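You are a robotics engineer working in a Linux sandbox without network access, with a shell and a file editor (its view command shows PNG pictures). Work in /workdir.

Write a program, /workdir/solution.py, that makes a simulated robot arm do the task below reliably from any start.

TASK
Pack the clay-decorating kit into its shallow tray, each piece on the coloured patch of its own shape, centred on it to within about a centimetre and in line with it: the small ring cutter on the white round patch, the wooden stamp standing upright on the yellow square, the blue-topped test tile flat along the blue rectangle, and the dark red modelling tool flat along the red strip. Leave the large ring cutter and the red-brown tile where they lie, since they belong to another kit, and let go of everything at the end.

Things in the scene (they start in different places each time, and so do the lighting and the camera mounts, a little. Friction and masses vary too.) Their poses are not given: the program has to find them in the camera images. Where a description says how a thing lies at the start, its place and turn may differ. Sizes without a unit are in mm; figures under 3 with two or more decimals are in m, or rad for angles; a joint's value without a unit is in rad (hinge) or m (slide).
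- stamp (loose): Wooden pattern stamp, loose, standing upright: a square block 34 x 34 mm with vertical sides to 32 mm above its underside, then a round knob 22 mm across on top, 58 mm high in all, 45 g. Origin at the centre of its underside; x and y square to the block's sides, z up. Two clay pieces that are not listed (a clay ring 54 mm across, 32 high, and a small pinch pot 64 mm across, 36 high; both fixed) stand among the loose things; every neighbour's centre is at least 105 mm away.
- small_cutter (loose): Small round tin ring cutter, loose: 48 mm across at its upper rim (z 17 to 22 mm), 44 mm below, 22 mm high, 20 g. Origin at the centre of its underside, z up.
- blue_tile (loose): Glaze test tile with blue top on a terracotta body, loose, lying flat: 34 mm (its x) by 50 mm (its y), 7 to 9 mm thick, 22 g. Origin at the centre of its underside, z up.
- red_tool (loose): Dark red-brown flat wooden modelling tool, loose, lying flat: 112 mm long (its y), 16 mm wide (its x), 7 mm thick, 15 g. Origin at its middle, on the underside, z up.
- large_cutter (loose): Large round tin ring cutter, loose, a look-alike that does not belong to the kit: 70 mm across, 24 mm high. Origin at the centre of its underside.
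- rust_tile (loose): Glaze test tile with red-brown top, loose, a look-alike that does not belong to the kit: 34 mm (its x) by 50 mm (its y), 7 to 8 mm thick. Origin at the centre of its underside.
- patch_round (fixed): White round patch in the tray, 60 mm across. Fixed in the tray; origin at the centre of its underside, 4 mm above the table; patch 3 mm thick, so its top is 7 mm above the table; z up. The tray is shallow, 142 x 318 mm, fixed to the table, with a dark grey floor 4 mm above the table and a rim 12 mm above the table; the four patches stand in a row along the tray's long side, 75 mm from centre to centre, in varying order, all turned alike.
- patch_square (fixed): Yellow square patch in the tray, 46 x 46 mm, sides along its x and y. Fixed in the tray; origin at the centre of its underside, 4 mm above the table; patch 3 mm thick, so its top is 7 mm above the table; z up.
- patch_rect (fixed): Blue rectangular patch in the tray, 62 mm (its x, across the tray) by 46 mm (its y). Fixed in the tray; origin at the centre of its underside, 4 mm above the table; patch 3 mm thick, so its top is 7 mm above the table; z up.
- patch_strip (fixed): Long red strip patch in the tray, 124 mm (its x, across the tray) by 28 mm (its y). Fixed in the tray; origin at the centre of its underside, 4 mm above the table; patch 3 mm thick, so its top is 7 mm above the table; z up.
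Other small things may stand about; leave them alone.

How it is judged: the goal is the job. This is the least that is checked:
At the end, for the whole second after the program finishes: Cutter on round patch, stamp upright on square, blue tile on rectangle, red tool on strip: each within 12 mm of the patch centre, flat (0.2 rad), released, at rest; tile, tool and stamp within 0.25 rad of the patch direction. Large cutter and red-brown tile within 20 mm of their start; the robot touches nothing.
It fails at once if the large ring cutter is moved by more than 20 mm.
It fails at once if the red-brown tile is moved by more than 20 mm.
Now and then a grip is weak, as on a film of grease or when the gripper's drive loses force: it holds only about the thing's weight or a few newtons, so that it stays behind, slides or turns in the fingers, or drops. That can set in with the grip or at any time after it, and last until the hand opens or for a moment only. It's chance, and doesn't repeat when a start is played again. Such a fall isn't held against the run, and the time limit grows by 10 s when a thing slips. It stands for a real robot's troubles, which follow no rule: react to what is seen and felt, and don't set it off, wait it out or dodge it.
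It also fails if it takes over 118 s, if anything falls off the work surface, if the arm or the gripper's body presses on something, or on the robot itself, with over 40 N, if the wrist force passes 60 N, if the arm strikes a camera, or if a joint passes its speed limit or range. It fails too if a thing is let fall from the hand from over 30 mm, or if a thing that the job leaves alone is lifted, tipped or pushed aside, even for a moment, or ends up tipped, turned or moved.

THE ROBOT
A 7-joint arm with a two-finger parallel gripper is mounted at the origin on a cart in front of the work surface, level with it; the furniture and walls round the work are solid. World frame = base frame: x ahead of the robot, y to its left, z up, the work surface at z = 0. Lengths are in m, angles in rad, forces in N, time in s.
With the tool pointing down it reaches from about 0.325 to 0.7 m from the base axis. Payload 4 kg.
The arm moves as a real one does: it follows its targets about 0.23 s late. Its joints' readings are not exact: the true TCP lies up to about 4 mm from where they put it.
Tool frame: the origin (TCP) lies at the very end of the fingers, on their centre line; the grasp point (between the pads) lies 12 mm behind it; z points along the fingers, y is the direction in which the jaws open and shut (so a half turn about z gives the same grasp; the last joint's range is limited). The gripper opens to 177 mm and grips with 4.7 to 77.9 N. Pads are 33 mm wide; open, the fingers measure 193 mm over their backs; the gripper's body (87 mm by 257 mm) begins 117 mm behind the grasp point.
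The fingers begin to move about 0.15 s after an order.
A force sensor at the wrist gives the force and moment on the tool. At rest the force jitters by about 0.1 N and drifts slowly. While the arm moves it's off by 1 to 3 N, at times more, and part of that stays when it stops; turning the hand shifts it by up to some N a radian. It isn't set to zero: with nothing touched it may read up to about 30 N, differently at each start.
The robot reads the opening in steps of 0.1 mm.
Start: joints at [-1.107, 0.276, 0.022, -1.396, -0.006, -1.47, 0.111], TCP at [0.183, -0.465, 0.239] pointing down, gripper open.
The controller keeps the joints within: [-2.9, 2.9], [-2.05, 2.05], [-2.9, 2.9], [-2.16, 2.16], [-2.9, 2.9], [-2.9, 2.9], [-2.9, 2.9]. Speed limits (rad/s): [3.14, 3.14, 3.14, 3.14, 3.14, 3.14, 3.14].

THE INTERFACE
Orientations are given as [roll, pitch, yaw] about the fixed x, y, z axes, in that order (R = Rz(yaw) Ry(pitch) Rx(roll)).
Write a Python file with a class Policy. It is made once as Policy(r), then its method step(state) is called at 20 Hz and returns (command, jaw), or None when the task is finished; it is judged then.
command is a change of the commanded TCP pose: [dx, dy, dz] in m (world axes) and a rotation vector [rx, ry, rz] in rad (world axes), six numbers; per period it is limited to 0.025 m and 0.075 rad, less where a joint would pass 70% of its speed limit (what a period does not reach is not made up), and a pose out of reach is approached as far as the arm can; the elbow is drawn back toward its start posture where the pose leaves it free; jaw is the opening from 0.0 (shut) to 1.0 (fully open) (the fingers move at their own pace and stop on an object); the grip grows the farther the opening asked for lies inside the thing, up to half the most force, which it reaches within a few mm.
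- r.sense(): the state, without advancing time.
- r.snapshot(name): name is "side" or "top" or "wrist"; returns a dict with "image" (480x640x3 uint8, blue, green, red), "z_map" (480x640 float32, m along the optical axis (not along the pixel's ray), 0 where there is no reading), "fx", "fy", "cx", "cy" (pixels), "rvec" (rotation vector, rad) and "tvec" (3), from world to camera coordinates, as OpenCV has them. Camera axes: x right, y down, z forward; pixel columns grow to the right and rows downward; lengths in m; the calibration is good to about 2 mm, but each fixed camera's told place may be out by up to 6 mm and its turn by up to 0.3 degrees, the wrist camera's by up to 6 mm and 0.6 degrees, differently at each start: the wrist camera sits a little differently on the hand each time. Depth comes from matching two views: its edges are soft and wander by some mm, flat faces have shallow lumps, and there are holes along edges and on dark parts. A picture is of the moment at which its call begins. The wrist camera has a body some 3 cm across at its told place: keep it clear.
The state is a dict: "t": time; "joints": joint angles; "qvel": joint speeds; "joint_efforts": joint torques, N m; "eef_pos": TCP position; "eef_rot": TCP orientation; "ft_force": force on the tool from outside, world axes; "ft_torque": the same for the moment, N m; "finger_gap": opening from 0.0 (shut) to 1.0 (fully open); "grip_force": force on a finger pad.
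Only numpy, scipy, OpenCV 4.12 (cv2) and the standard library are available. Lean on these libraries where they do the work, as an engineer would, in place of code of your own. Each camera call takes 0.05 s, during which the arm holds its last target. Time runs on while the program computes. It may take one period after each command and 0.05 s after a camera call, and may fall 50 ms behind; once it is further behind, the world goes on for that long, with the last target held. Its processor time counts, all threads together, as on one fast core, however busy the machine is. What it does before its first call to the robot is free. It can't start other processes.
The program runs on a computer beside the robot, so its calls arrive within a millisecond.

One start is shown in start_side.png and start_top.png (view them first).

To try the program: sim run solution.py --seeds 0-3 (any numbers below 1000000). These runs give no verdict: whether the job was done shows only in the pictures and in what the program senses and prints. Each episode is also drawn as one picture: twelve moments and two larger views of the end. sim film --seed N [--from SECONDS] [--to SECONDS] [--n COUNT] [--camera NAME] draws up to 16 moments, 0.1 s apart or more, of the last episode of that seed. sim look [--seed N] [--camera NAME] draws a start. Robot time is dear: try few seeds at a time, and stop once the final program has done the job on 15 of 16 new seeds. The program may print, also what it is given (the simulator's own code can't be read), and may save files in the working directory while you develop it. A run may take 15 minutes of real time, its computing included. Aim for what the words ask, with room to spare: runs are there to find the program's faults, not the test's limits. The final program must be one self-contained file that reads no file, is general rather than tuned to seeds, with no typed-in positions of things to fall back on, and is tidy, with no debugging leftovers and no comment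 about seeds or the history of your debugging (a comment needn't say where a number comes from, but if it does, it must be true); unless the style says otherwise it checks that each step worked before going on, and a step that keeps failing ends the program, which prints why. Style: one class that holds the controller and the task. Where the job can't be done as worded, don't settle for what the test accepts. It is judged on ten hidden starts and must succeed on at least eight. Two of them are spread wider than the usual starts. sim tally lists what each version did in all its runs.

View /workdir/start_side.png

View /workdir/start_top.png

```bash
cd /workdir; ls -la; sim --help; sim run --help; sim look --help; sim film --help; nproc; python3 -c "import cv2,scipy,numpy;print(cv2.__version__,scipy.__version__,numpy.__version__)"
```

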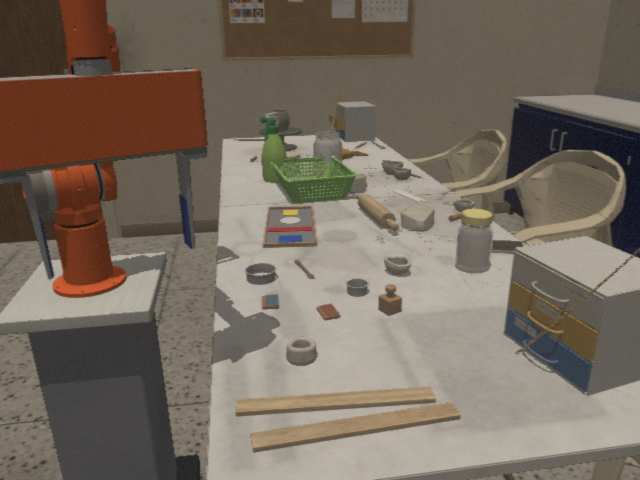

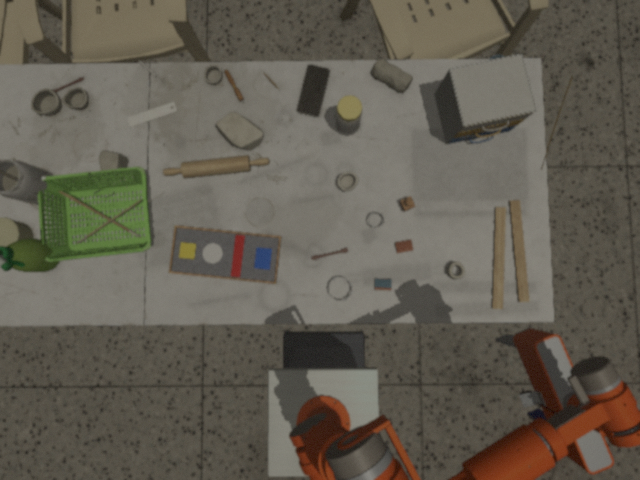

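```text
total 876
drwxr-xr-x  3 agent agent   4096 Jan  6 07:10 .
drwxr-xr-x 23 root  root    4096 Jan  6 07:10 ..
drwxr-xr-x  2 agent agent   4096 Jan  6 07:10 pics
-rw-r--r--  1 agent agent 454666 Jan  1  1970 start_side.png
-rw-r--r--  1 agent agent 425372 Jan  1  1970 start_top.png
usage: sim [-h] {run,look,film,tally} ...

positional arguments:
  {run,look,film,tally}

options:
  -h, --help            show this help message and exit
usage: sim run [-h] [--seeds SEEDS] [--film] program

positional arguments:
  program

options:
  -h, --help     show this help message and exit
  --seeds SEEDS
  --film
usage: sim look [-h] [--seed SEED] [--camera CAMERA]

options:
  -h, --help       show this help message and exit
  --seed SEED
  --camera CAMERA
usage: sim film [-h] [--seed SEED] [--from START] [--to STOP] [--n N]
                [--camera CAMERA]

options:
  -h, --help       show this help message and exit
  --seed SEED
  --from START
  --to STOP
  --n N
  --camera CAMERA
4
4.12.0 1.16.1 2.3.5
```

```bash
cd /workdir; mkdir -p d; cat > cap0.py <<'E'
import numpy as np, pickle, time
class Policy:
    def __init__(s,r): s.r=r
    def step(s,st):
        o={n:s.r.snapshot(n) for n in ("top","side","wrist")}
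        o['st']=st
        print(st)
        for n in ("top","side","wrist"):
            print(n,{k:v for k,v in o[n].items() if k not in('image','z_map')})
        pickle.dump(o,open('d/c0_%d.pkl'%(time.time()*1000),'wb'))
        return None
E
sim run cap0.py --seeds 0-5; ls d pics
```

```text
seed 0: ran (1.45 s)
  peaks (forces smoothed over 0.04 s; joint_speed as a share of its limit): {'wrist_N': 0.54, 'joint_speed': 0.0}
  printed:
    {'t': 0.0, 'joints': array([-1.10565415,  0.27974609,  0.02607958, -1.40004121, -0.00611106,
           -1.46801138,  0.11160838]), 'qvel': array([-0.00125802,  0.0029411 , -0.00030039, -0.00291378,  0.00115775,
            0.00102312,  0.00034658]), 'joint_efforts': array([-3.81465111e-02, -2.14636041e+01, -9.53360862e-01,  1.16871051e+01,
           -1.59712063e+00,  8.39206423e-04,  9.96496191e-03]), 'eef_pos': array([ 0.18488599, -0.46376795,  0.23495763]), 'eef_rot': array([-3.14115523,  0.00620031, -1.19152737]), 'ft_force': array([  3.25725769,   6.23691816, -10.44533651]), 'ft_torque': array([ 0.20032653, -0.01008256,  0.05529732]), 'grip_force': 0.0, 'finger_gap': 0.9998759864712514}
    top {'fx': 453.67350720406046, 'fy': 453.67350720406046, 'cx': 320.38870639297227, 'cy': 237.84945880651077, 'rvec': array([ 2.18840946, -2.18242263,  0.0803978 ]), 'tvec': array([0.02028886, 0.54938821, 1.31382297])}
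    side {'fx': 542.242634633705, 'fy': 542.242634633705, 'cx': 323.8347466994151, 'cy': 242.5665995995126, 'rvec': array([ 1.94970548, -0.18608405,  0.09467234]), 'tvec': array([-0.52170538,  0.08183989,  1.24574954])}
    wrist {'fx': 341.68032497825135, 'fy': 341.68032497825135, 'cx': 325.9113019052137, 'cy': 237.19422424955442, 'rvec': array([-0.57947397,  3.02537777,  0.34364564]), 'tvec': array([0.01661397, 0.45773785, 0.57530067])}
seed 1: ran (1.45 s)
  peaks (forces smoothed over 0.04 s; joint_speed as a share of its limit): {'wrist_N': 0.54, 'joint_speed': 0.0}
  printed:
    {'t': 0.0, 'joints': array([-1.10565227,  0.27974782,  0.02607696, -1.40004308, -0.00611053,
           -1.4680064 ,  0.11160466]), 'qvel': array([-0.00110187,  0.00333767,  0.00173691, -0.00199   ,  0.00129179,
            0.00021257,  0.00065251]), 'joint_efforts': array([-3.67018352e-02, -2.14528543e+01, -9.48193060e-01,  1.16999015e+01,
           -1.58754488e+00,  4.96786786e-03,  9.79664956e-03]), 'eef_pos': array([ 0.18488633, -0.46376882,  0.23495612]), 'eef_rot': array([-3.1411552 ,  0.00619894, -1.19152434]), 'ft_force': array([ 0.92227933, -5.96261346, -2.69392395]), 'ft_torque': array([ 0.01584392, -0.0060799 ,  0.00884967]), 'grip_force': 0.0, 'finger_gap': 0.9998759864712514}
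    top {'fx': 453.67350720406046, 'fy': 453.67350720406046, 'cx': 320.38870639297227, 'cy': 237.84945880651077, 'rvec': array([ 2.17914504, -2.22132032,  0.05897382]), 'tvec': array([0.01412277, 0.51622089, 1.32250027])}
    side {'fx': 542.242634633705, 'fy': 542.242634633705, 'cx': 323.8347466994151, 'cy': 242.5665995995126, 'rvec': array([ 1.98557146, -0.16590361,  0.09313845]), 'tvec': array([-0.5264206 ,  0.05518058,  1.2553305 ])}
    wrist {'fx': 341.68032497825135, 'fy': 341.68032497825135, 'cx': 325.9113019052137, 'cy': 237.19422424955442, 'rvec': array([-0.57947397,  3.02537777,  0.34364564]), 'tvec': array([0.01661536, 0.45773846, 0.57529885])}
seed 2: ran (1.45 s)
  peaks (forces smoothed over 0.04 s; joint_speed as a share of its limit): {'wrist_N': 0.54, 'joint_speed': 0.0}
  printed:
    {'t': 0.0, 'joints': array([-1.10564974,  0.27974788,  0.02607817, -1.40004138, -0.00611257,
           -1.46800489,  0.11160592]), 'qvel': array([ 0.00047547,  0.00376372,  0.00122391, -0.00369227,  0.00115997,
           -0.00033229,  0.00032242]), 'joint_efforts': array([-3.83404409e-02, -2.14627214e+01, -9.64259428e-01,  1.16869878e+01,
           -1.59417562e+00,  1.56877742e-03, -1.66260444e-03]), 'eef_pos': array([ 0.18488801, -0.46376975,  0.23495678]), 'eef_rot': array([-3.14115655,  0.00619562, -1.1915217 ]), 'ft_force': array([-0.24374711, -2.25833286, -8.96837038]), 'ft_torque': array([ 0.05556261, -0.13189302,  0.03090043]), 'grip_force': 0.0, 'finger_gap': 0.9998759864712514}
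    top {'fx': 453.67350720406046, 'fy': 453.67350720406046, 'cx': 320.38870639297227, 'cy': 237.84945880651077, 'rvec': array([ 2.15167647, -2.21627628,  0.0715283 ]), 'tvec': array([0.02511686, 0.53313082, 1.34050669])}
    side {'fx': 542.242634633705, 'fy': 542.242634633705, 'cx': 323.8347466994151, 'cy': 242.5665995995126, 'rvec': array([ 1.94798781, -0.17204656,  0.09366131]), 'tvec': array([-0.53525393,  0.09927438,  1.252935  ])}
    wrist {'fx': 341.68032497825135, 'fy': 341.68032497825135, 'cx': 325.9113019052137, 'cy': 237.19422424955442, 'rvec': array([-0.57947397,  3.02537777,  0.34364564]), 'tvec': array([0.01661706, 0.45774063, 0.5752971 ])}
seed 3: ran (1.45 s)
  peaks (forces smoothed over 0.04 s; joint_speed as a share of its limit): {'wrist_N': 0.54, 'joint_speed': 0.0}
  printed:
    {'t': 0.0, 'joints': array([-1.10565156,  0.27974755,  0.02607629, -1.4000416 , -0.00610799,
           -1.46800739,  0.11160651]), 'qvel': array([-8.19256872e-05,  3.97447152e-03,  3.73245763e-04, -3.44364121e-03,
            6.42628138e-04, -1.24770160e-03,  1.83167883e-04]), 'joint_efforts': array([-2.74266313e-02, -2.14581309e+01, -9.58647096e-01,  1.16771706e+01,
           -1.59445510e+00,  7.80820859e-03,  1.20401707e-02]), 'eef_pos': array([ 0.18488732, -0.46376852,  0.2349567 ]), 'eef_rot': array([-3.14115282,  0.00619844, -1.19152639]), 'ft_force': array([2.94896082, 0.00507889, 0.30847617]), 'ft_torque': array([-0.00384322, -0.04017532,  0.02087334]), 'grip_force': 0.0, 'finger_gap': 0.9998759864712514}
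    top {'fx': 453.67350720406046, 'fy': 453.67350720406046, 'cx': 320.38870639297227, 'cy': 237.84945880651077, 'rvec': array([ 2.17815431, -2.20577291,  0.05739874]), 'tvec': array([0.01510525, 0.52938678, 1.34202164])}
    side {'fx': 542.242634633705, 'fy': 542.242634633705, 'cx': 323.8347466994151, 'cy': 242.5665995995126, 'rvec': array([ 1.97085372, -0.14460281,  0.13390235]), 'tvec': array([-0.53516993,  0.04820019,  1.25062492])}
    wrist {'fx': 341.68032497825135, 'fy': 341.68032497825135, 'cx': 325.9113019052137, 'cy': 237.19422424955442, 'rvec': array([-0.57947397,  3.02537777,  0.34364564]), 'tvec': array([0.01661485, 0.45773913, 0.57529978])}
seed 4: ran (1.45 s)
  peaks (forces smoothed over 0.04 s; joint_speed as a share of its limit): {'wrist_N': 0.54, 'joint_speed': 0.0}
  printed:
    {'t': 0.0, 'joints': array([-1.10565183,  0.2797479 ,  0.02607764, -1.40004009, -0.00611013,
           -1.46800752,  0.11160242]), 'qvel': array([-4.98929169e-04,  2.90915103e-03,  9.37434768e-05, -2.66194044e-03,
            1.05217525e-03, -8.11878510e-04,  1.80399217e-04]), 'joint_efforts': array([-3.44827024e-02, -2.14714212e+01, -9.62575408e-01,  1.16889592e+01,
           -1.59934530e+00,  1.57206193e-02, -4.26673274e-03]), 'eef_pos': array([ 0.18488739, -0.46376933,  0.23495715]), 'eef_rot': array([-3.14115441,  0.00619722, -1.19152107]), 'ft_force': array([-7.35850641, -0.63085734, -2.21698184]), 'ft_torque': array([-0.02796102,  0.19878203,  0.0595898 ]), 'grip_force': 0.0, 'finger_gap': 0.9998759864712514}
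    top {'fx': 453.67350720406046, 'fy': 453.67350720406046, 'cx': 320.38870639297227, 'cy': 237.84945880651077, 'rvec': array([ 2.15104238, -2.22253141,  0.08932171]), 'tvec': array([0.0178855 , 0.55315656, 1.3046804 ])}
    side {'fx': 542.242634633705, 'fy': 542.242634633705, 'cx': 323.8347466994151, 'cy': 242.5665995995126, 'rvec': array([ 1.96609501, -0.15087989,  0.12898174]), 'tvec': array([-0.53977549,  0.06893099,  1.24499775])}
    wrist {'fx': 341.68032497825135, 'fy': 341.68032497825135, 'cx': 325.9113019052137, 'cy': 237.19422424955442, 'rvec': array([-0.57947397,  3.02537777,  0.34364564]), 'tvec': array([0.01661541, 0.45773776, 0.57529856])}
seed 5: ran (1.45 s)
  peaks (forces smoothed over 0.04 s; joint_speed as a share of its limit): {'wrist_N': 0.54, 'joint_speed': 0.0}
  printed:
    {'t': 0.0, 'joints': array([-1.10565142,  0.2797459 ,  0.02607715, -1.40004447, -0.00610978,
           -1.46800989,  0.11160185]), 'qvel': array([-0.00071395,  0.00243678,  0.0009087 , -0.00293043,  0.00111332,
           -0.00194476, -0.00043872]), 'joint_efforts': array([-2.99990040e-02, -2.14740322e+01, -9.52723081e-01,  1.16722225e+01,
           -1.60128512e+00, -1.10090835e-03,  1.43517769e-02]), 'eef_pos': array([ 0.18488616, -0.46376677,  0.23495652]), 'eef_rot': array([-3.14115477,  0.00620196, -1.19152057]), 'ft_force': array([ 1.41742161, -7.33230105, -1.43722882]), 'ft_torque': array([-0.49780624, -0.05251409, -0.21411639]), 'grip_force': 0.0, 'finger_gap': 0.9998759864712514}
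    top {'fx': 453.67350720406046, 'fy': 453.67350720406046, 'cx': 320.38870639297227, 'cy': 237.84945880651077, 'rvec': array([ 2.16025579, -2.20338811,  0.09097029]), 'tvec': array([0.01671084, 0.5380204 , 1.33325126])}
    side {'fx': 542.242634633705, 'fy': 542.242634633705, 'cx': 323.8347466994151, 'cy': 242.5665995995126, 'rvec': array([ 1.9529851 , -0.15482829,  0.0773866 ]), 'tvec': array([-0.51781938,  0.08141283,  1.26406598])}
    wrist {'fx': 341.68032497825135, 'fy': 341.68032497825135, 'cx': 325.9113019052137, 'cy': 237.19422424955442, 'rvec': array([-0.57947397,  3.02537777,  0.34364564]), 'tvec': array([0.01661615, 0.4577404 , 0.57529832])}
6 run
d:
c0_1799219476943.pkl
c0_1799219476987.pkl
c0_1799219476995.pkl
c0_1799219477019.pkl
c0_1799219481026.pkl
c0_1799219481100.pkl

pics:
```

```bash
cd /workdir; cat > v0.py <<'E'
import pickle,glob,numpy as np,cv2
from scipy.spatial.transform import Rotation as Ro
fs=sorted(glob.glob('d/c0_*'))
ims=[]
for f in fs:
    o=pickle.load(open(f,'rb'))
    ims.append(cv2.resize(o['top']['image'][130:340,130:530],None,fx=2,fy=2,interpolation=cv2.INTER_CUBIC))
cv2.imwrite('a.png',np.vstack([np.hstack(ims[i:i+2]) for i in (0,2,4)]))
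w=o['wrist'];st=o['st']
R=cv2.Rodrigues(w['rvec'])[0];C=-R.T@w['tvec']
Rt=Ro.from_euler('xyz',st['eef_rot']).as_matrix()
print(Rt.T@(C-st['eef_pos']),'\n',Rt.T@R.T)
for n in('top','side'):
    R=cv2.Rodrigues(o[n]['rvec'])[0];print(n,-R.T@o[n]['tvec'])
def zz(c):
    R=cv2.Rodrigues(c['rvec'])[0];v,u=np.mgrid[:480,:640];z=c['z_map']
    P=(np.dstack([(u-c['cx'])/c['fx']*z,(v-c['cy'])/c['fy']*z,z])-c['tvec'])@R
    g=cv2.applyColorMap(np.clip((P[...,2]+.02)/.08*255,0,255).astype('u1'),cv2.COLORMAP_JET);g[z==0]=0;return g
cv2.imwrite('b.png',np.vstack([np.hstack([o[n]['image'],zz(o[n])]) for n in('top','side','wrist')]))
E
python3 v0.py
```

View /workdir/a.png

View /workdir/b.png

```text
[ 0.07443974 -0.01604204 -0.22352576] 
 [[-8.21203496e-04 -9.75909823e-01 -2.18172737e-01]
 [ 9.99999659e-01 -8.20110645e-04 -9.55627274e-05]
 [-8.56651794e-05 -2.18172741e-01  9.75910164e-01]]
top [0.45527698 0.01115619 1.34204747]
side [ 0.33525984 -1.19263037  0.5579983 ]
```

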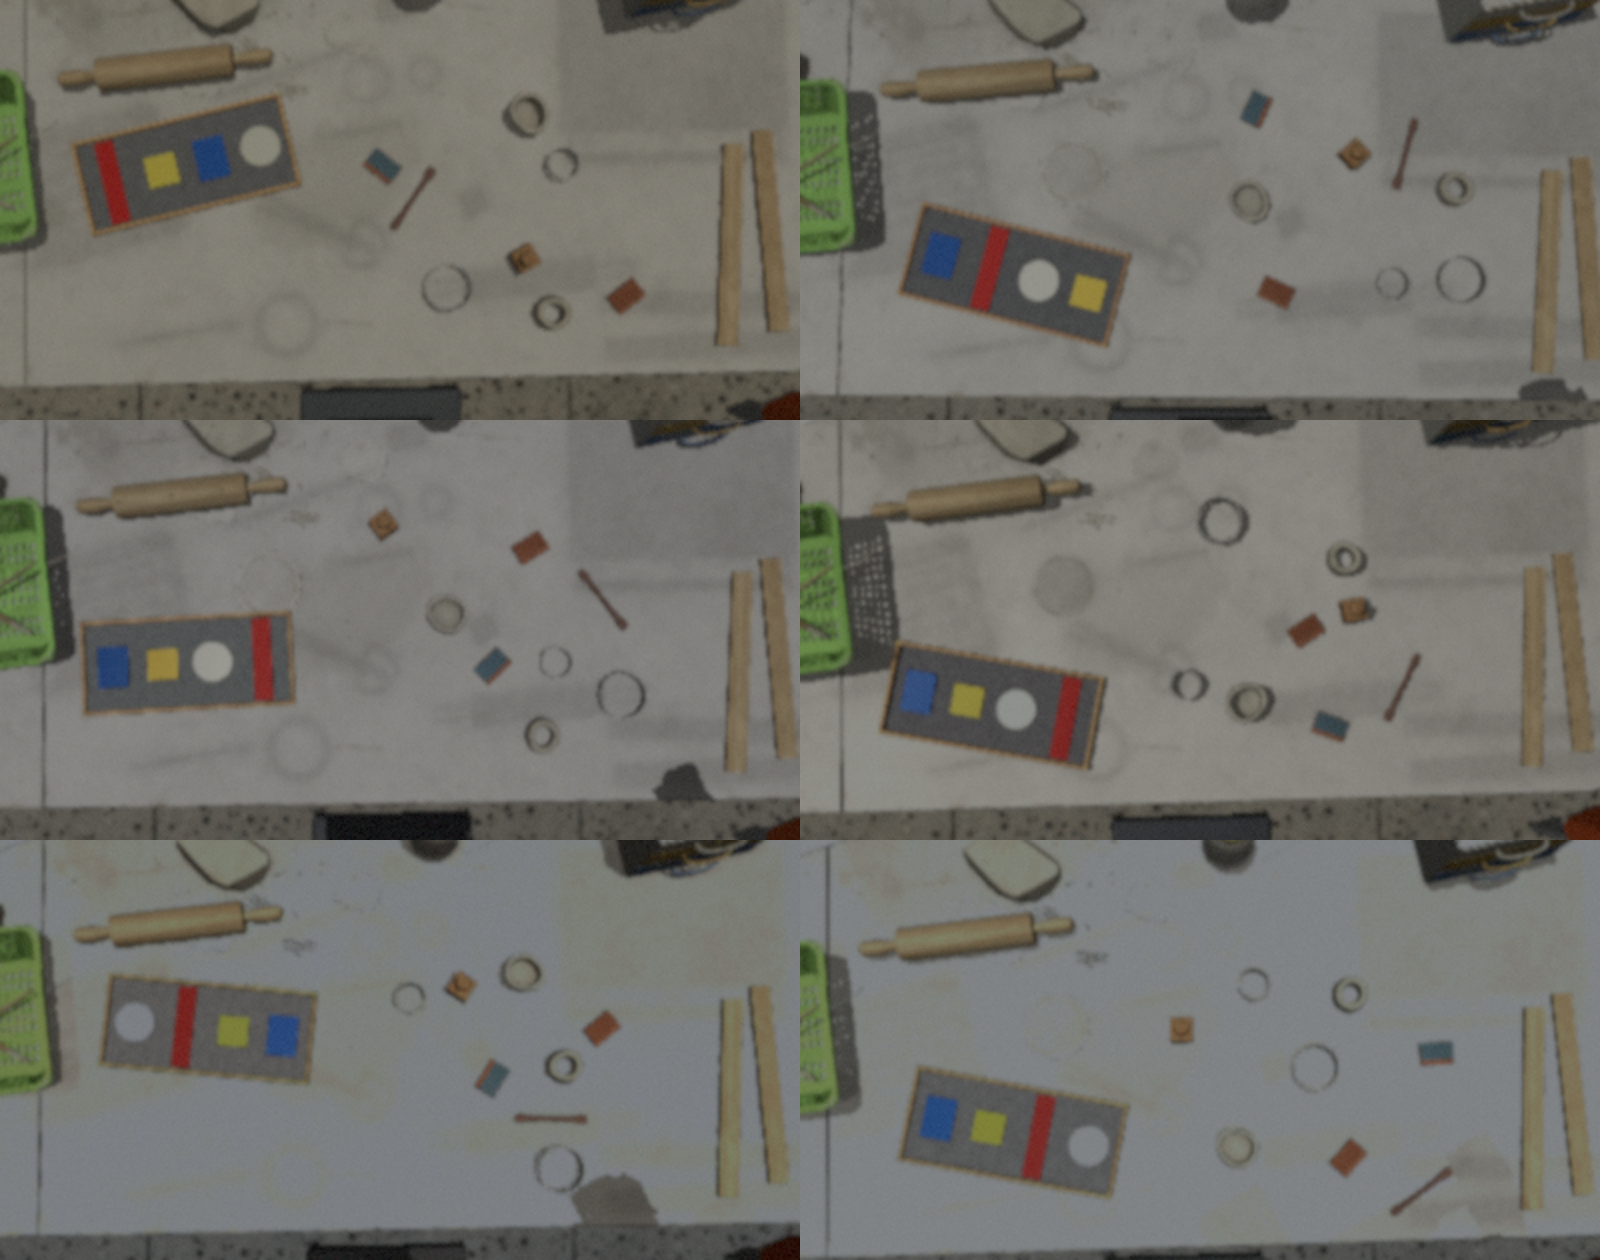

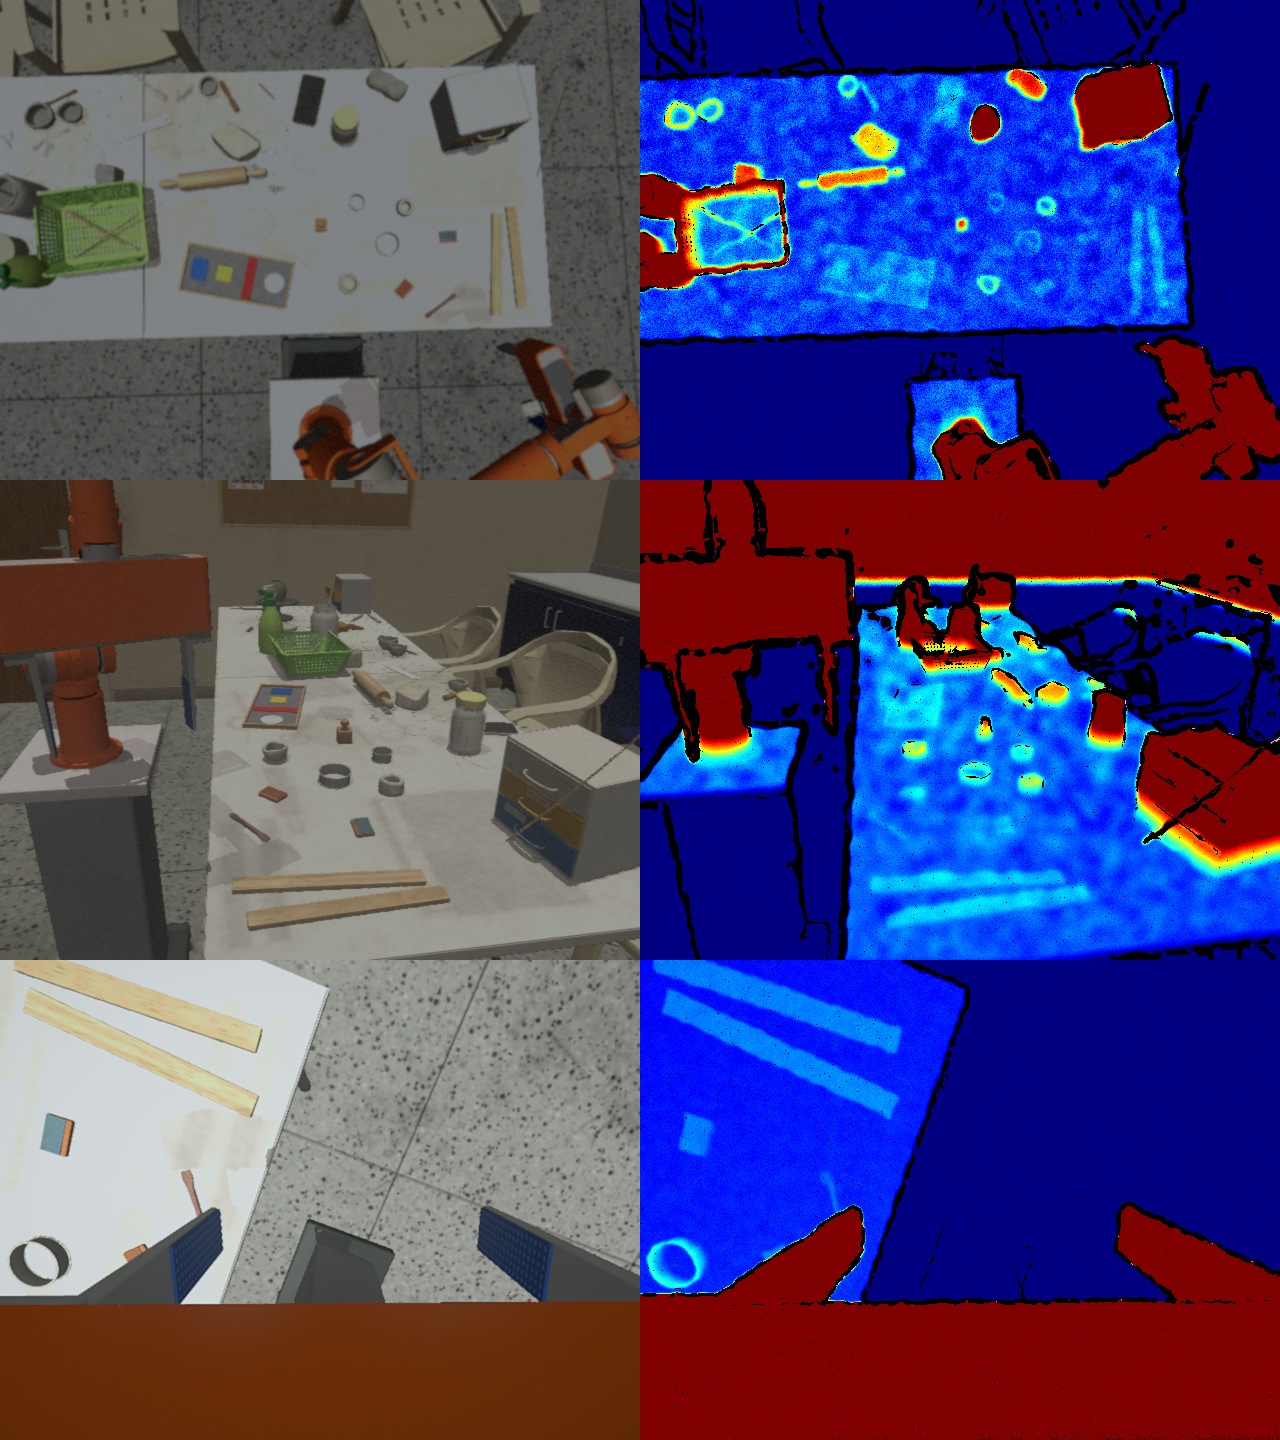

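```bash
cd /workdir; cat > cap1.py <<'E'
import numpy as np, pickle, time
from scipy.spatial.transform import Rotation as Ro
class Policy:
    def __init__(s,r): s.r=r; s.g=s.run(); s.log=[]; s.jaw=1.; s.sn=[]
    def step(s,st):
        s.st=st
        c=next(s.g,None)
        if c is None:
            pickle.dump((s.sn,s.log),open('d/c1_%d.pkl'%(time.time()*1000),'wb')); return None
        s.log.append((st,s.p.copy(),c))
        return c,s.jaw
    def move(s,p,yaw,v=.3,wait=16):
        R=Ro.from_euler('xyz',[np.pi,0,yaw]); dp=np.array(p)-s.p; dr=(R*s.R.inv()).as_rotvec()
        n=int(max(np.linalg.norm(dp)/v,np.linalg.norm(dr)/.9,.3)*1.5*20)
        u=np.linspace(0,1,n+1);u=np.diff(u*u*(3-2*u))
        for k in u:
            s.p=s.p+dp*k; yield np.r_[dp*k,dr*k]
        s.R=R
        for _ in range(wait): yield np.zeros(6)
        print(round(s.st['t'],2),p,yaw,np.round((s.st['eef_pos']-s.p)*1000,1),np.round((Ro.from_euler('xyz',s.st['eef_rot'])*R.inv()).as_rotvec(),4),np.round(s.st['joints'],2),np.round(s.st['ft_force'],1))
    def snap(s,n='wrist'):
        st=s.r.sense();s.sn.append((n,st,s.r.snapshot(n)))
    def run(s):
        s.p=s.st['eef_pos'].copy(); s.R=Ro.from_euler('xyz',s.st['eef_rot'])
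        s.snap('top');s.snap()
        yield from s.move([.38,-.25,.22],0); s.snap()
        yield from s.move([.5,-.2,.2],0); s.snap()
        s.jaw=0.
        yield from s.move([.38,-.1,.2],0); s.snap()
        s.jaw=.4
        yield from s.move([.45,-.15,.09],0); s.snap()
        yield from s.move([.45,-.15,.09],1.5); s.snap()
        yield from s.move([.45,-.15,.09],-1.5); s.snap()
        s.jaw=1.
        yield from s.move([.42,.26,.2],0); s.snap()
        s.jaw=.3
        yield from s.move([.47,.26,.09],0); s.snap()
        yield from s.move([.58,.42,.1],0); s.snap()
        yield from s.move([.33,.03,.1],0); s.snap()
E
sim run cap1.py --seeds 0-2; ls d pics
```

```text
seed 0: ran (27.7 s)
  peaks (forces smoothed over 0.04 s; joint_speed as a share of its limit): {'wrist_N': 2.62, 'joint_speed': 0.34}
  printed:
    2.85 [0.38, -0.25, 0.22] 0 [-2.  -1.7  3.5] [-0.0009 -0.006  -0.0043] [-0.63  0.15  0.18 -1.59 -0.03 -1.4  -0.44] [  2.1   5.7 -11. ]
    4.35 [0.5, -0.2, 0.2] 0 [-1.9 -2.   3.7] [-0.0014 -0.0063 -0.0052] [-0.42  0.34  0.19 -1.4  -0.06 -1.4  -0.23] [  2.2   5.8 -11.1]
    5.95 [0.38, -0.1, 0.2] 0 [-2.4 -1.6  3.5] [-0.0005 -0.0059 -0.0049] [-0.21  0.03  0.08 -1.78 -0.   -1.32 -0.12] [  2.5   5.7 -10.9]
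    7.45 [0.45, -0.15, 0.09] 0 [-1.9 -2.4  3.8] [-0.0021 -0.0064 -0.0042] [-0.23  0.31  0.02 -1.76 -0.01 -1.07 -0.2 ] [  2.2   6.  -10.9]
    10.8 [0.45, -0.15, 0.09] 1.5 [-2.9 -1.4  4.2] [ 0.0058 -0.0007 -0.004 ] [-0.31  0.3   0.11 -1.77 -0.03 -1.08 -1.68] [  2.1   4.2 -10.8]
    16.6 [0.45, -0.15, 0.09] -1.5 [-2.4 -1.4  3.6] [-0.0058  0.0014 -0.0047] [-0.03  0.36 -0.23 -1.71  0.09 -1.08  1.22] [  3.5   6.2 -10.9]
    19.95 [0.42, 0.26, 0.2] 0 [-1.8 -1.6  3.6] [-0.0007 -0.0065 -0.0043] [ 0.53  0.24  0.17 -1.53 -0.05 -1.37  0.71] [  2.2   5.8 -10.8]
    21.4 [0.47, 0.26, 0.09] 0 [-2.2 -2.2  3.3] [-0.0015 -0.0057 -0.0043] [ 0.54  0.42  0.09 -1.59 -0.05 -1.13  0.65] [  2.2   6.2 -10.7]
    23.2 [0.58, 0.42, 0.1] 0 [-1.9 -1.1  3.6] [-0.0006 -0.007  -0.0037] [ 0.62  0.81  0.19 -0.87 -0.15 -1.46  0.78] [  1.6   6.1 -10.9]
    26.35 [0.33, 0.03, 0.1] 0 [-1.7 -0.2  3.5] [-0.0003 -0.0062 -0.0009] [ 0.42  0.02 -0.17 -2.08  0.   -1.03  0.25] [  2.3   5.6 -11. ]
seed 1: ran (27.7 s)
  peaks (forces smoothed over 0.04 s; joint_speed as a share of its limit): {'wrist_N': 2.62, 'joint_speed': 0.34}
  printed:
    2.85 [0.38, -0.25, 0.22] 0 [-2.  -1.7  3.5] [-0.0009 -0.006  -0.0043] [-0.63  0.15  0.18 -1.59 -0.03 -1.4  -0.44] [ 1.1 -5.1 -3.2]
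    4.35 [0.5, -0.2, 0.2] 0 [-1.9 -2.   3.7] [-0.0014 -0.0063 -0.0052] [-0.42  0.34  0.19 -1.4  -0.06 -1.4  -0.23] [ 1.  -5.  -3.1]
    5.95 [0.38, -0.1, 0.2] 0 [-2.4 -1.6  3.5] [-0.0005 -0.0059 -0.0049] [-0.21  0.03  0.08 -1.78 -0.   -1.32 -0.12] [ 1.  -5.1 -3.2]
    7.45 [0.45, -0.15, 0.09] 0 [-1.9 -2.4  3.8] [-0.0021 -0.0064 -0.0042] [-0.23  0.31  0.02 -1.76 -0.01 -1.07 -0.2 ] [ 1.1 -5.2 -2.8]
    10.8 [0.45, -0.15, 0.09] 1.5 [-2.9 -1.4  4.2] [ 0.0058 -0.0007 -0.004 ] [-0.31  0.3   0.11 -1.77 -0.03 -1.08 -1.68] [ 0.3 -4.4 -3.2]
    16.6 [0.45, -0.15, 0.09] -1.5 [-2.4 -1.4  3.6] [-0.0058  0.0014 -0.0048] [-0.03  0.36 -0.23 -1.71  0.09 -1.08  1.22] [ 0.7 -6.  -3.1]
    19.95 [0.42, 0.26, 0.2] 0 [-1.8 -1.6  3.6] [-0.0007 -0.0065 -0.0043] [ 0.53  0.24  0.17 -1.53 -0.05 -1.37  0.71] [ 1.1 -5.4 -3.2]
    21.4 [0.47, 0.26, 0.09] 0 [-2.2 -2.2  3.3] [-0.0016 -0.0057 -0.0044] [ 0.54  0.42  0.09 -1.59 -0.05 -1.13  0.65] [ 1.  -5.3 -2.9]
    23.2 [0.58, 0.42, 0.1] 0 [-1.9 -1.1  3.6] [-0.0006 -0.007  -0.0037] [ 0.62  0.81  0.19 -0.87 -0.15 -1.46  0.78] [ 1.4 -4.9 -3.1]
    26.35 [0.33, 0.03, 0.1] 0 [-1.7 -0.2  3.5] [-0.0004 -0.0062 -0.0009] [ 0.42  0.02 -0.17 -2.08  0.   -1.03  0.25] [ 1.4 -5.4 -3.3]
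seed 2: ran (27.7 s)
  peaks (forces smoothed over 0.04 s; joint_speed as a share of its limit): {'wrist_N': 2.62, 'joint_speed': 0.34}
  printed:
    2.85 [0.38, -0.25, 0.22] 0 [-2.  -1.7  3.5] [-0.0009 -0.006  -0.0043] [-0.63  0.15  0.18 -1.59 -0.03 -1.4  -0.44] [-0.4 -2.1 -9.4]
    4.35 [0.5, -0.2, 0.2] 0 [-1.9 -2.   3.7] [-0.0014 -0.0063 -0.0052] [-0.42  0.34  0.19 -1.4  -0.06 -1.4  -0.23] [-0.3 -2.1 -9.3]
    5.95 [0.38, -0.1, 0.2] 0 [-2.4 -1.6  3.5] [-0.0005 -0.0059 -0.0049] [-0.21  0.03  0.08 -1.78 -0.   -1.32 -0.12] [-0.4 -2.1 -9.3]
    7.45 [0.45, -0.15, 0.09] 0 [-1.9 -2.4  3.8] [-0.0021 -0.0064 -0.0042] [-0.23  0.31  0.02 -1.76 -0.01 -1.07 -0.2 ] [-0.4 -2.1 -9.3]
    10.8 [0.45, -0.15, 0.09] 1.5 [-2.9 -1.4  4.2] [ 0.0058 -0.0007 -0.004 ] [-0.31  0.3   0.11 -1.77 -0.03 -1.08 -1.68] [-0.6 -2.2 -9.3]
    16.6 [0.45, -0.15, 0.09] -1.5 [-2.4 -1.4  3.6] [-0.0058  0.0014 -0.0048] [-0.03  0.36 -0.23 -1.71  0.09 -1.08  1.22] [-0.2 -2.4 -9.4]
    19.95 [0.42, 0.26, 0.2] 0 [-1.8 -1.6  3.6] [-0.0007 -0.0065 -0.0043] [ 0.53  0.24  0.17 -1.53 -0.05 -1.37  0.71] [-0.2 -2.1 -9.6]
    21.4 [0.47, 0.26, 0.09] 0 [-2.2 -2.2  3.3] [-0.0015 -0.0057 -0.0044] [ 0.54  0.42  0.09 -1.59 -0.05 -1.13  0.65] [-0.3 -2.1 -9.6]
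    23.2 [0.58, 0.42, 0.1] 0 [-1.9 -1.1  3.6] [-0.0006 -0.007  -0.0037] [ 0.62  0.81  0.19 -0.87 -0.15 -1.46  0.78] [-0.4 -2.  -9.3]
    26.35 [0.33, 0.03, 0.1] 0 [-1.8 -0.2  3.5] [-0.0004 -0.0062 -0.0009] [ 0.42  0.02 -0.17 -2.08  0.   -1.03  0.25] [-0.3 -2.1 -9.5]
seed 0 drawn, picture: /workdir/pics/film_9_0.png
seed 1 drawn, picture: /workdir/pics/film_9_1.png
seed 2 drawn, picture: /workdir/pics/film_9_2.png
3 run
d:
c0_1799219476943.pkl
c0_1799219476987.pkl
c0_1799219476995.pkl
c0_1799219477019.pkl
c0_1799219481026.pkl
c0_1799219481100.pkl
c1_1799219563522.pkl
c1_1799219564046.pkl
c1_1799219566087.pkl

pics:
film_9_0.png
film_9_1.png
film_9_2.png
```

```bash
cd /workdir; cat > v1.py <<'E'
import pickle,glob,numpy as np,cv2,sys
from scipy.spatial.transform import Rotation as Ro
fs=sorted(glob.glob('d/c1_*'))
def pts(c):
    R=cv2.Rodrigues(c['rvec'])[0];v,u=np.mgrid[:480,:640];z=c['z_map']
    return (np.dstack([(u-c['cx'])/c['fx']*z,(v-c['cy'])/c['fy']*z,z])-c['tvec'])@R
def zz(c):
    P=pts(c)
    g=cv2.applyColorMap(np.clip((P[...,2]+.01)/.05*255,0,255).astype('u1'),cv2.COLORMAP_JET);g[c['z_map']==0]=0;return g
if __name__=='__main__':
  for k,f in enumerate(fs):
    sn,log=pickle.load(open(f,'rb'))
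    rows=[np.hstack([c['image'],zz(c)])[:350] for n,st,c in sn[2:]]
    cv2.imwrite('w%d.png'%k,np.vstack([rows[i] for i in (0,1,3,4,7)]))
    for n,st,c in sn[1:]:
        P=pts(c);m=(abs(P[...,2])<.015)&(c['z_map']>0);Q=P[m][::7];Q0=Q
        A=lambda Q:np.c_[Q[:,:2]-st['eef_pos'][:2],np.ones(len(Q))]
        for th in(.004,.002,.0015,.0015):
            w=np.linalg.lstsq(A(Q),Q[:,2],rcond=None)[0];Q=Q0[abs(A(Q0)@w-Q0[:,2])<th]
        R=cv2.Rodrigues(c['rvec'])[0];C=-R.T@c['tvec'];Rt=Ro.from_euler('xyz',st['eef_rot']).as_matrix()
        print(np.round(st['eef_pos'],3),round(st['finger_gap'],3),np.round(w*1000,1),np.round(np.std(A(Q)@w-Q[:,2])*1000,2),np.round(Rt.T@(C-st['eef_pos'])*1000,1))
  for st,p,c in log[0:62:2]: print(round(st['t'],2),np.round(p,4),np.round(st['eef_pos'],4))
  print([ (round(st['t'],2),round(st['finger_gap'],3),round(st['grip_force'],1)) for st,p,c in log if 4.3<st['t']<7.5])
E
python3 v1.py
```

View /workdir/w0.png

View /workdir/pics/film_9_0.png

```text
[ 0.185 -0.464  0.235] 1.0 [-4.7  3.5 -0.1] 0.73 [  74.4  -16.  -223.5]
[ 0.378 -0.252  0.224] 1.0 [-7.7 -1.1  0. ] 0.72 [  74.4  -16.  -223.5]
[ 0.498 -0.202  0.204] 1.0 [-6.8 -1.1 -0.4] 0.71 [  74.4  -16.  -223.5]
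[ 0.378 -0.102  0.204] 0.002 [-6.7 -3.4  0.2] 0.71 [  74.4  -16.  -223.5]
[ 0.448 -0.152  0.094] 0.4 [-7.2 -1.2 -0.5] 0.67 [  74.4  -16.  -223.5]
[ 0.447 -0.151  0.094] 0.4 [-6.6 -5.7 -0.5] 0.67 [  74.4  -16.  -223.5]
[ 0.448 -0.151  0.094] 0.4 [-3.3 -1.1 -0.6] 0.66 [  74.4  -16.  -223.5]
[0.418 0.258 0.204] 1.0 [ 6.  -1.6 -0.1] 0.79 [  74.4  -16.  -223.5]
[0.468 0.258 0.093] 0.3 [ 9.1 -0.9 -0.4] 0.81 [  74.4  -16.  -223.6]
[0.578 0.419 0.104] 0.3 [-23.3   1.9   2.6] 0.83 [  74.4  -16.  -223.5]
[0.328 0.03  0.104] 0.3 [-4.4 -4.8  0.2] 0.67 [  74.4  -16.  -223.5]
[ 0.185 -0.464  0.235] 1.0 [ 1.   5.4 -0.7] 0.73 [  74.4  -16.  -223.6]
[ 0.378 -0.252  0.224] 1.0 [-7.   4.8 -0.6] 0.72 [  74.4  -16.  -223.5]
[ 0.498 -0.202  0.204] 1.0 [-6.1  5.2 -0.9] 0.72 [  74.4  -16.  -223.6]
[ 0.378 -0.102  0.204] 0.002 [-5.9  3.  -0.3] 0.72 [  74.4  -16.  -223.6]
[ 0.448 -0.152  0.094] 0.4 [-6.4  4.8 -0.7] 0.66 [  74.4  -16.  -223.6]
[ 0.447 -0.151  0.094] 0.4 [-12.5  -4.5  -0.7] 0.66 [  74.4  -16.  -223.5]
[ 0.448 -0.151  0.094] 0.4 [ 2.8 -1.3 -0.8] 0.66 [  74.4  -16.  -223.6]
[0.418 0.258 0.204] 1.0 [-0.7  2.9 -0.7] 0.72 [  74.4  -16.  -223.6]
[0.468 0.258 0.093] 0.3 [-2.1  3.6 -1. ] 0.67 [  74.4  -16.  -223.5]
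[0.578 0.419 0.104] 0.3 [-16.9  12.1   0.7] 0.83 [  74.4  -16.  -223.5]
[0.328 0.03  0.104] 0.3 [-0.6  4.4  0.1] 0.72 [  74.4  -16.  -223.5]
[ 0.185 -0.464  0.235] 1.0 [-10.   -1.4  -0.4] 0.73 [  74.4  -16.  -223.5]
[ 0.378 -0.252  0.224] 1.0 [-5.1 -7.7 -0.3] 0.72 [  74.4  -16.  -223.5]
[ 0.498 -0.202  0.204] 1.0 [-4.1 -7.5 -0.8] 0.71 [  74.4  -16.  -223.5]
[ 0.378 -0.102  0.204] 0.002 [-4.2 -9.6 -0.2] 0.72 [  74.4  -16.  -223.5]
[ 0.448 -0.152  0.094] 0.4 [-4.3 -7.8 -1.3] 0.67 [  74.4  -16.  -223.5]
[ 0.447 -0.151  0.094] 0.4 [ 0.2 -3.2 -1.3] 0.67 [  74.4  -16.  -223.5]
[ 0.448 -0.151  0.094] 0.4 [-9.7 -4.2 -1.4] 0.66 [  74.4  -16.  -223.5]
[0.418 0.258 0.204] 1.0 [ 0.9 -9.5 -0.6] 0.71 [  74.4  -16.  -223.5]
[0.468 0.258 0.093] 0.3 [-0.6 -8.9 -1.5] 0.68 [  74.4  -16.  -223.5]
[0.578 0.419 0.104] 0.3 [-11.4   0.8  -0.1] 0.84 [  74.4  -16.  -223.5]
[0.328 0.03  0.104] 0.3 [ -1.6 -10.4  -0.5] 0.68 [  74.4  -16.  -223.5]
0.0 [ 0.1853 -0.4634  0.2349] [ 0.1849 -0.4638  0.235 ]
0.2 [ 0.1882 -0.4602  0.2347] [ 0.1849 -0.4638  0.2349]
0.3 [ 0.1937 -0.4541  0.2343] [ 0.1848 -0.4638  0.2349]
0.4 [ 0.2015 -0.4456  0.2337] [ 0.1844 -0.463   0.2357]
0.5 [ 0.2113 -0.4349  0.2329] [ 0.1865 -0.4591  0.2365]
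0.6 [ 0.2227 -0.4223  0.2321] [ 0.1954 -0.4516  0.2366]
0.7 [ 0.2355 -0.4083  0.2311] [ 0.2045 -0.4422  0.2365]
0.8 [ 0.2493 -0.3932  0.23  ] [ 0.2144 -0.4313  0.236 ]
0.9 [ 0.2638 -0.3773  0.2289] [ 0.2264 -0.4184  0.2353]
1.0 [ 0.2787 -0.361   0.2278] [ 0.2395 -0.4043  0.2344]
1.1 [ 0.2937 -0.3446  0.2266] [ 0.2534 -0.3892  0.2334]
1.2 [ 0.3084 -0.3284  0.2255] [ 0.2679 -0.3734  0.2323]
1.3 [ 0.3226 -0.3129  0.2244] [ 0.2827 -0.3573  0.2312]
1.4 [ 0.336  -0.2983  0.2234] [ 0.2974 -0.3412  0.2301]
1.5 [ 0.3481 -0.285   0.2224] [ 0.3118 -0.3252  0.229 ]
1.6 [ 0.3587 -0.2733  0.2216] [ 0.3261 -0.3095  0.228 ]
1.7 [ 0.3676 -0.2636  0.221 ] [ 0.3391 -0.295   0.227 ]
1.8 [ 0.3743 -0.2563  0.2204] [ 0.3503 -0.2824  0.2261]
1.9 [ 0.3785 -0.2516  0.2201] [ 0.3598 -0.2719  0.2258]
2.0 [ 0.38 -0.25  0.22] [ 0.3672 -0.2635  0.2258]
2.1 [ 0.38 -0.25  0.22] [ 0.3721 -0.2572  0.2248]
2.2 [ 0.38 -0.25  0.22] [ 0.3753 -0.2527  0.2235]
2.3 [ 0.38 -0.25  0.22] [ 0.3762 -0.2515  0.2229]
2.4 [ 0.38 -0.25  0.22] [ 0.3768 -0.2518  0.2231]
2.5 [ 0.38 -0.25  0.22] [ 0.3771 -0.2522  0.2233]
2.6 [ 0.38 -0.25  0.22] [ 0.3776 -0.252   0.2234]
2.7 [ 0.38 -0.25  0.22] [ 0.3778 -0.2519  0.2235]
2.8 [ 0.38 -0.25  0.22] [ 0.378  -0.2517  0.2235]
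2.95 [ 0.3876 -0.2468  0.2187] [ 0.3781 -0.2517  0.2235]
3.05 [ 0.4071 -0.2387  0.2155] [ 0.3783 -0.2514  0.2235]
3.15 [ 0.4331 -0.2279  0.2112] [ 0.381  -0.2512  0.2226]
[(4.35, 1.0, 0.0), (4.45, 1.0, 0.0), (4.5, 1.0, 0.0), (4.55, 1.0, 0.0), (4.6, 0.975, 0.0), (4.65, 0.93, 0.0), (4.7, 0.877, 0.0), (4.75, 0.823, 0.0), (4.8, 0.767, 0.0), (4.85, 0.711, 0.0), (4.9, 0.654, 0.0), (4.95, 0.598, 0.0), (5.0, 0.542, 0.0), (5.05, 0.486, 0.0), (5.1, 0.429, 0.0), (5.15, 0.373, 0.0), (5.2, 0.316, 0.0), (5.25, 0.26, 0.0), (5.3, 0.203, 0.0), (5.35, 0.147, 0.0), (5.4, 0.091, 0.0), (5.45, 0.037, 0.0), (5.5, 0.013, 0.0), (5.55, 0.005, 0.0), (5.6, 0.002, 0.0), (5.65, 0.002, 0.0), (5.7, 0.002, 0.0), (5.75, 0.002, 0.0), (5.8, 0.002, 0.0), (5.85, 0.002, 0.0), (5.9, 0.002, 0.0), (5.95, 0.002, 0.0), (6.05, 0.002, 0.0), (6.1, 0.002, 0.0), (6.15, 0.002, 0.0), (6.2, 0.027, 0.0), (6.25, 0.072, 0.0), (6.3, 0.125, 0.0), (6.35, 0.18, 0.0), (6.4, 0.235, 0.0), (6.45, 0.292, 0.0), (6.5, 0.348, 0.0), (6.55, 0.382, 0.0), (6.6, 0.393, 0.0), (6.65, 0.397, 0.0), (6.7, 0.399, 0.0), (6.75, 0.4, 0.0), (6.8, 0.4, 0.0), (6.85, 0.4, 0.0), (6.9, 0.4, 0.0), (6.95, 0.4, 0.0), (7.0, 0.4, 0.0), (7.05, 0.4, 0.0), (7.1, 0.4, 0.0), (7.15, 0.4, 0.0), (7.2, 0.4, 0.0), (7.25, 0.4, 0.0), (7.3, 0.4, 0.0), (7.35, 0.4, 0.0), (7.4, 0.4, 0.0), (7.45, 0.4, 0.0)]
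```

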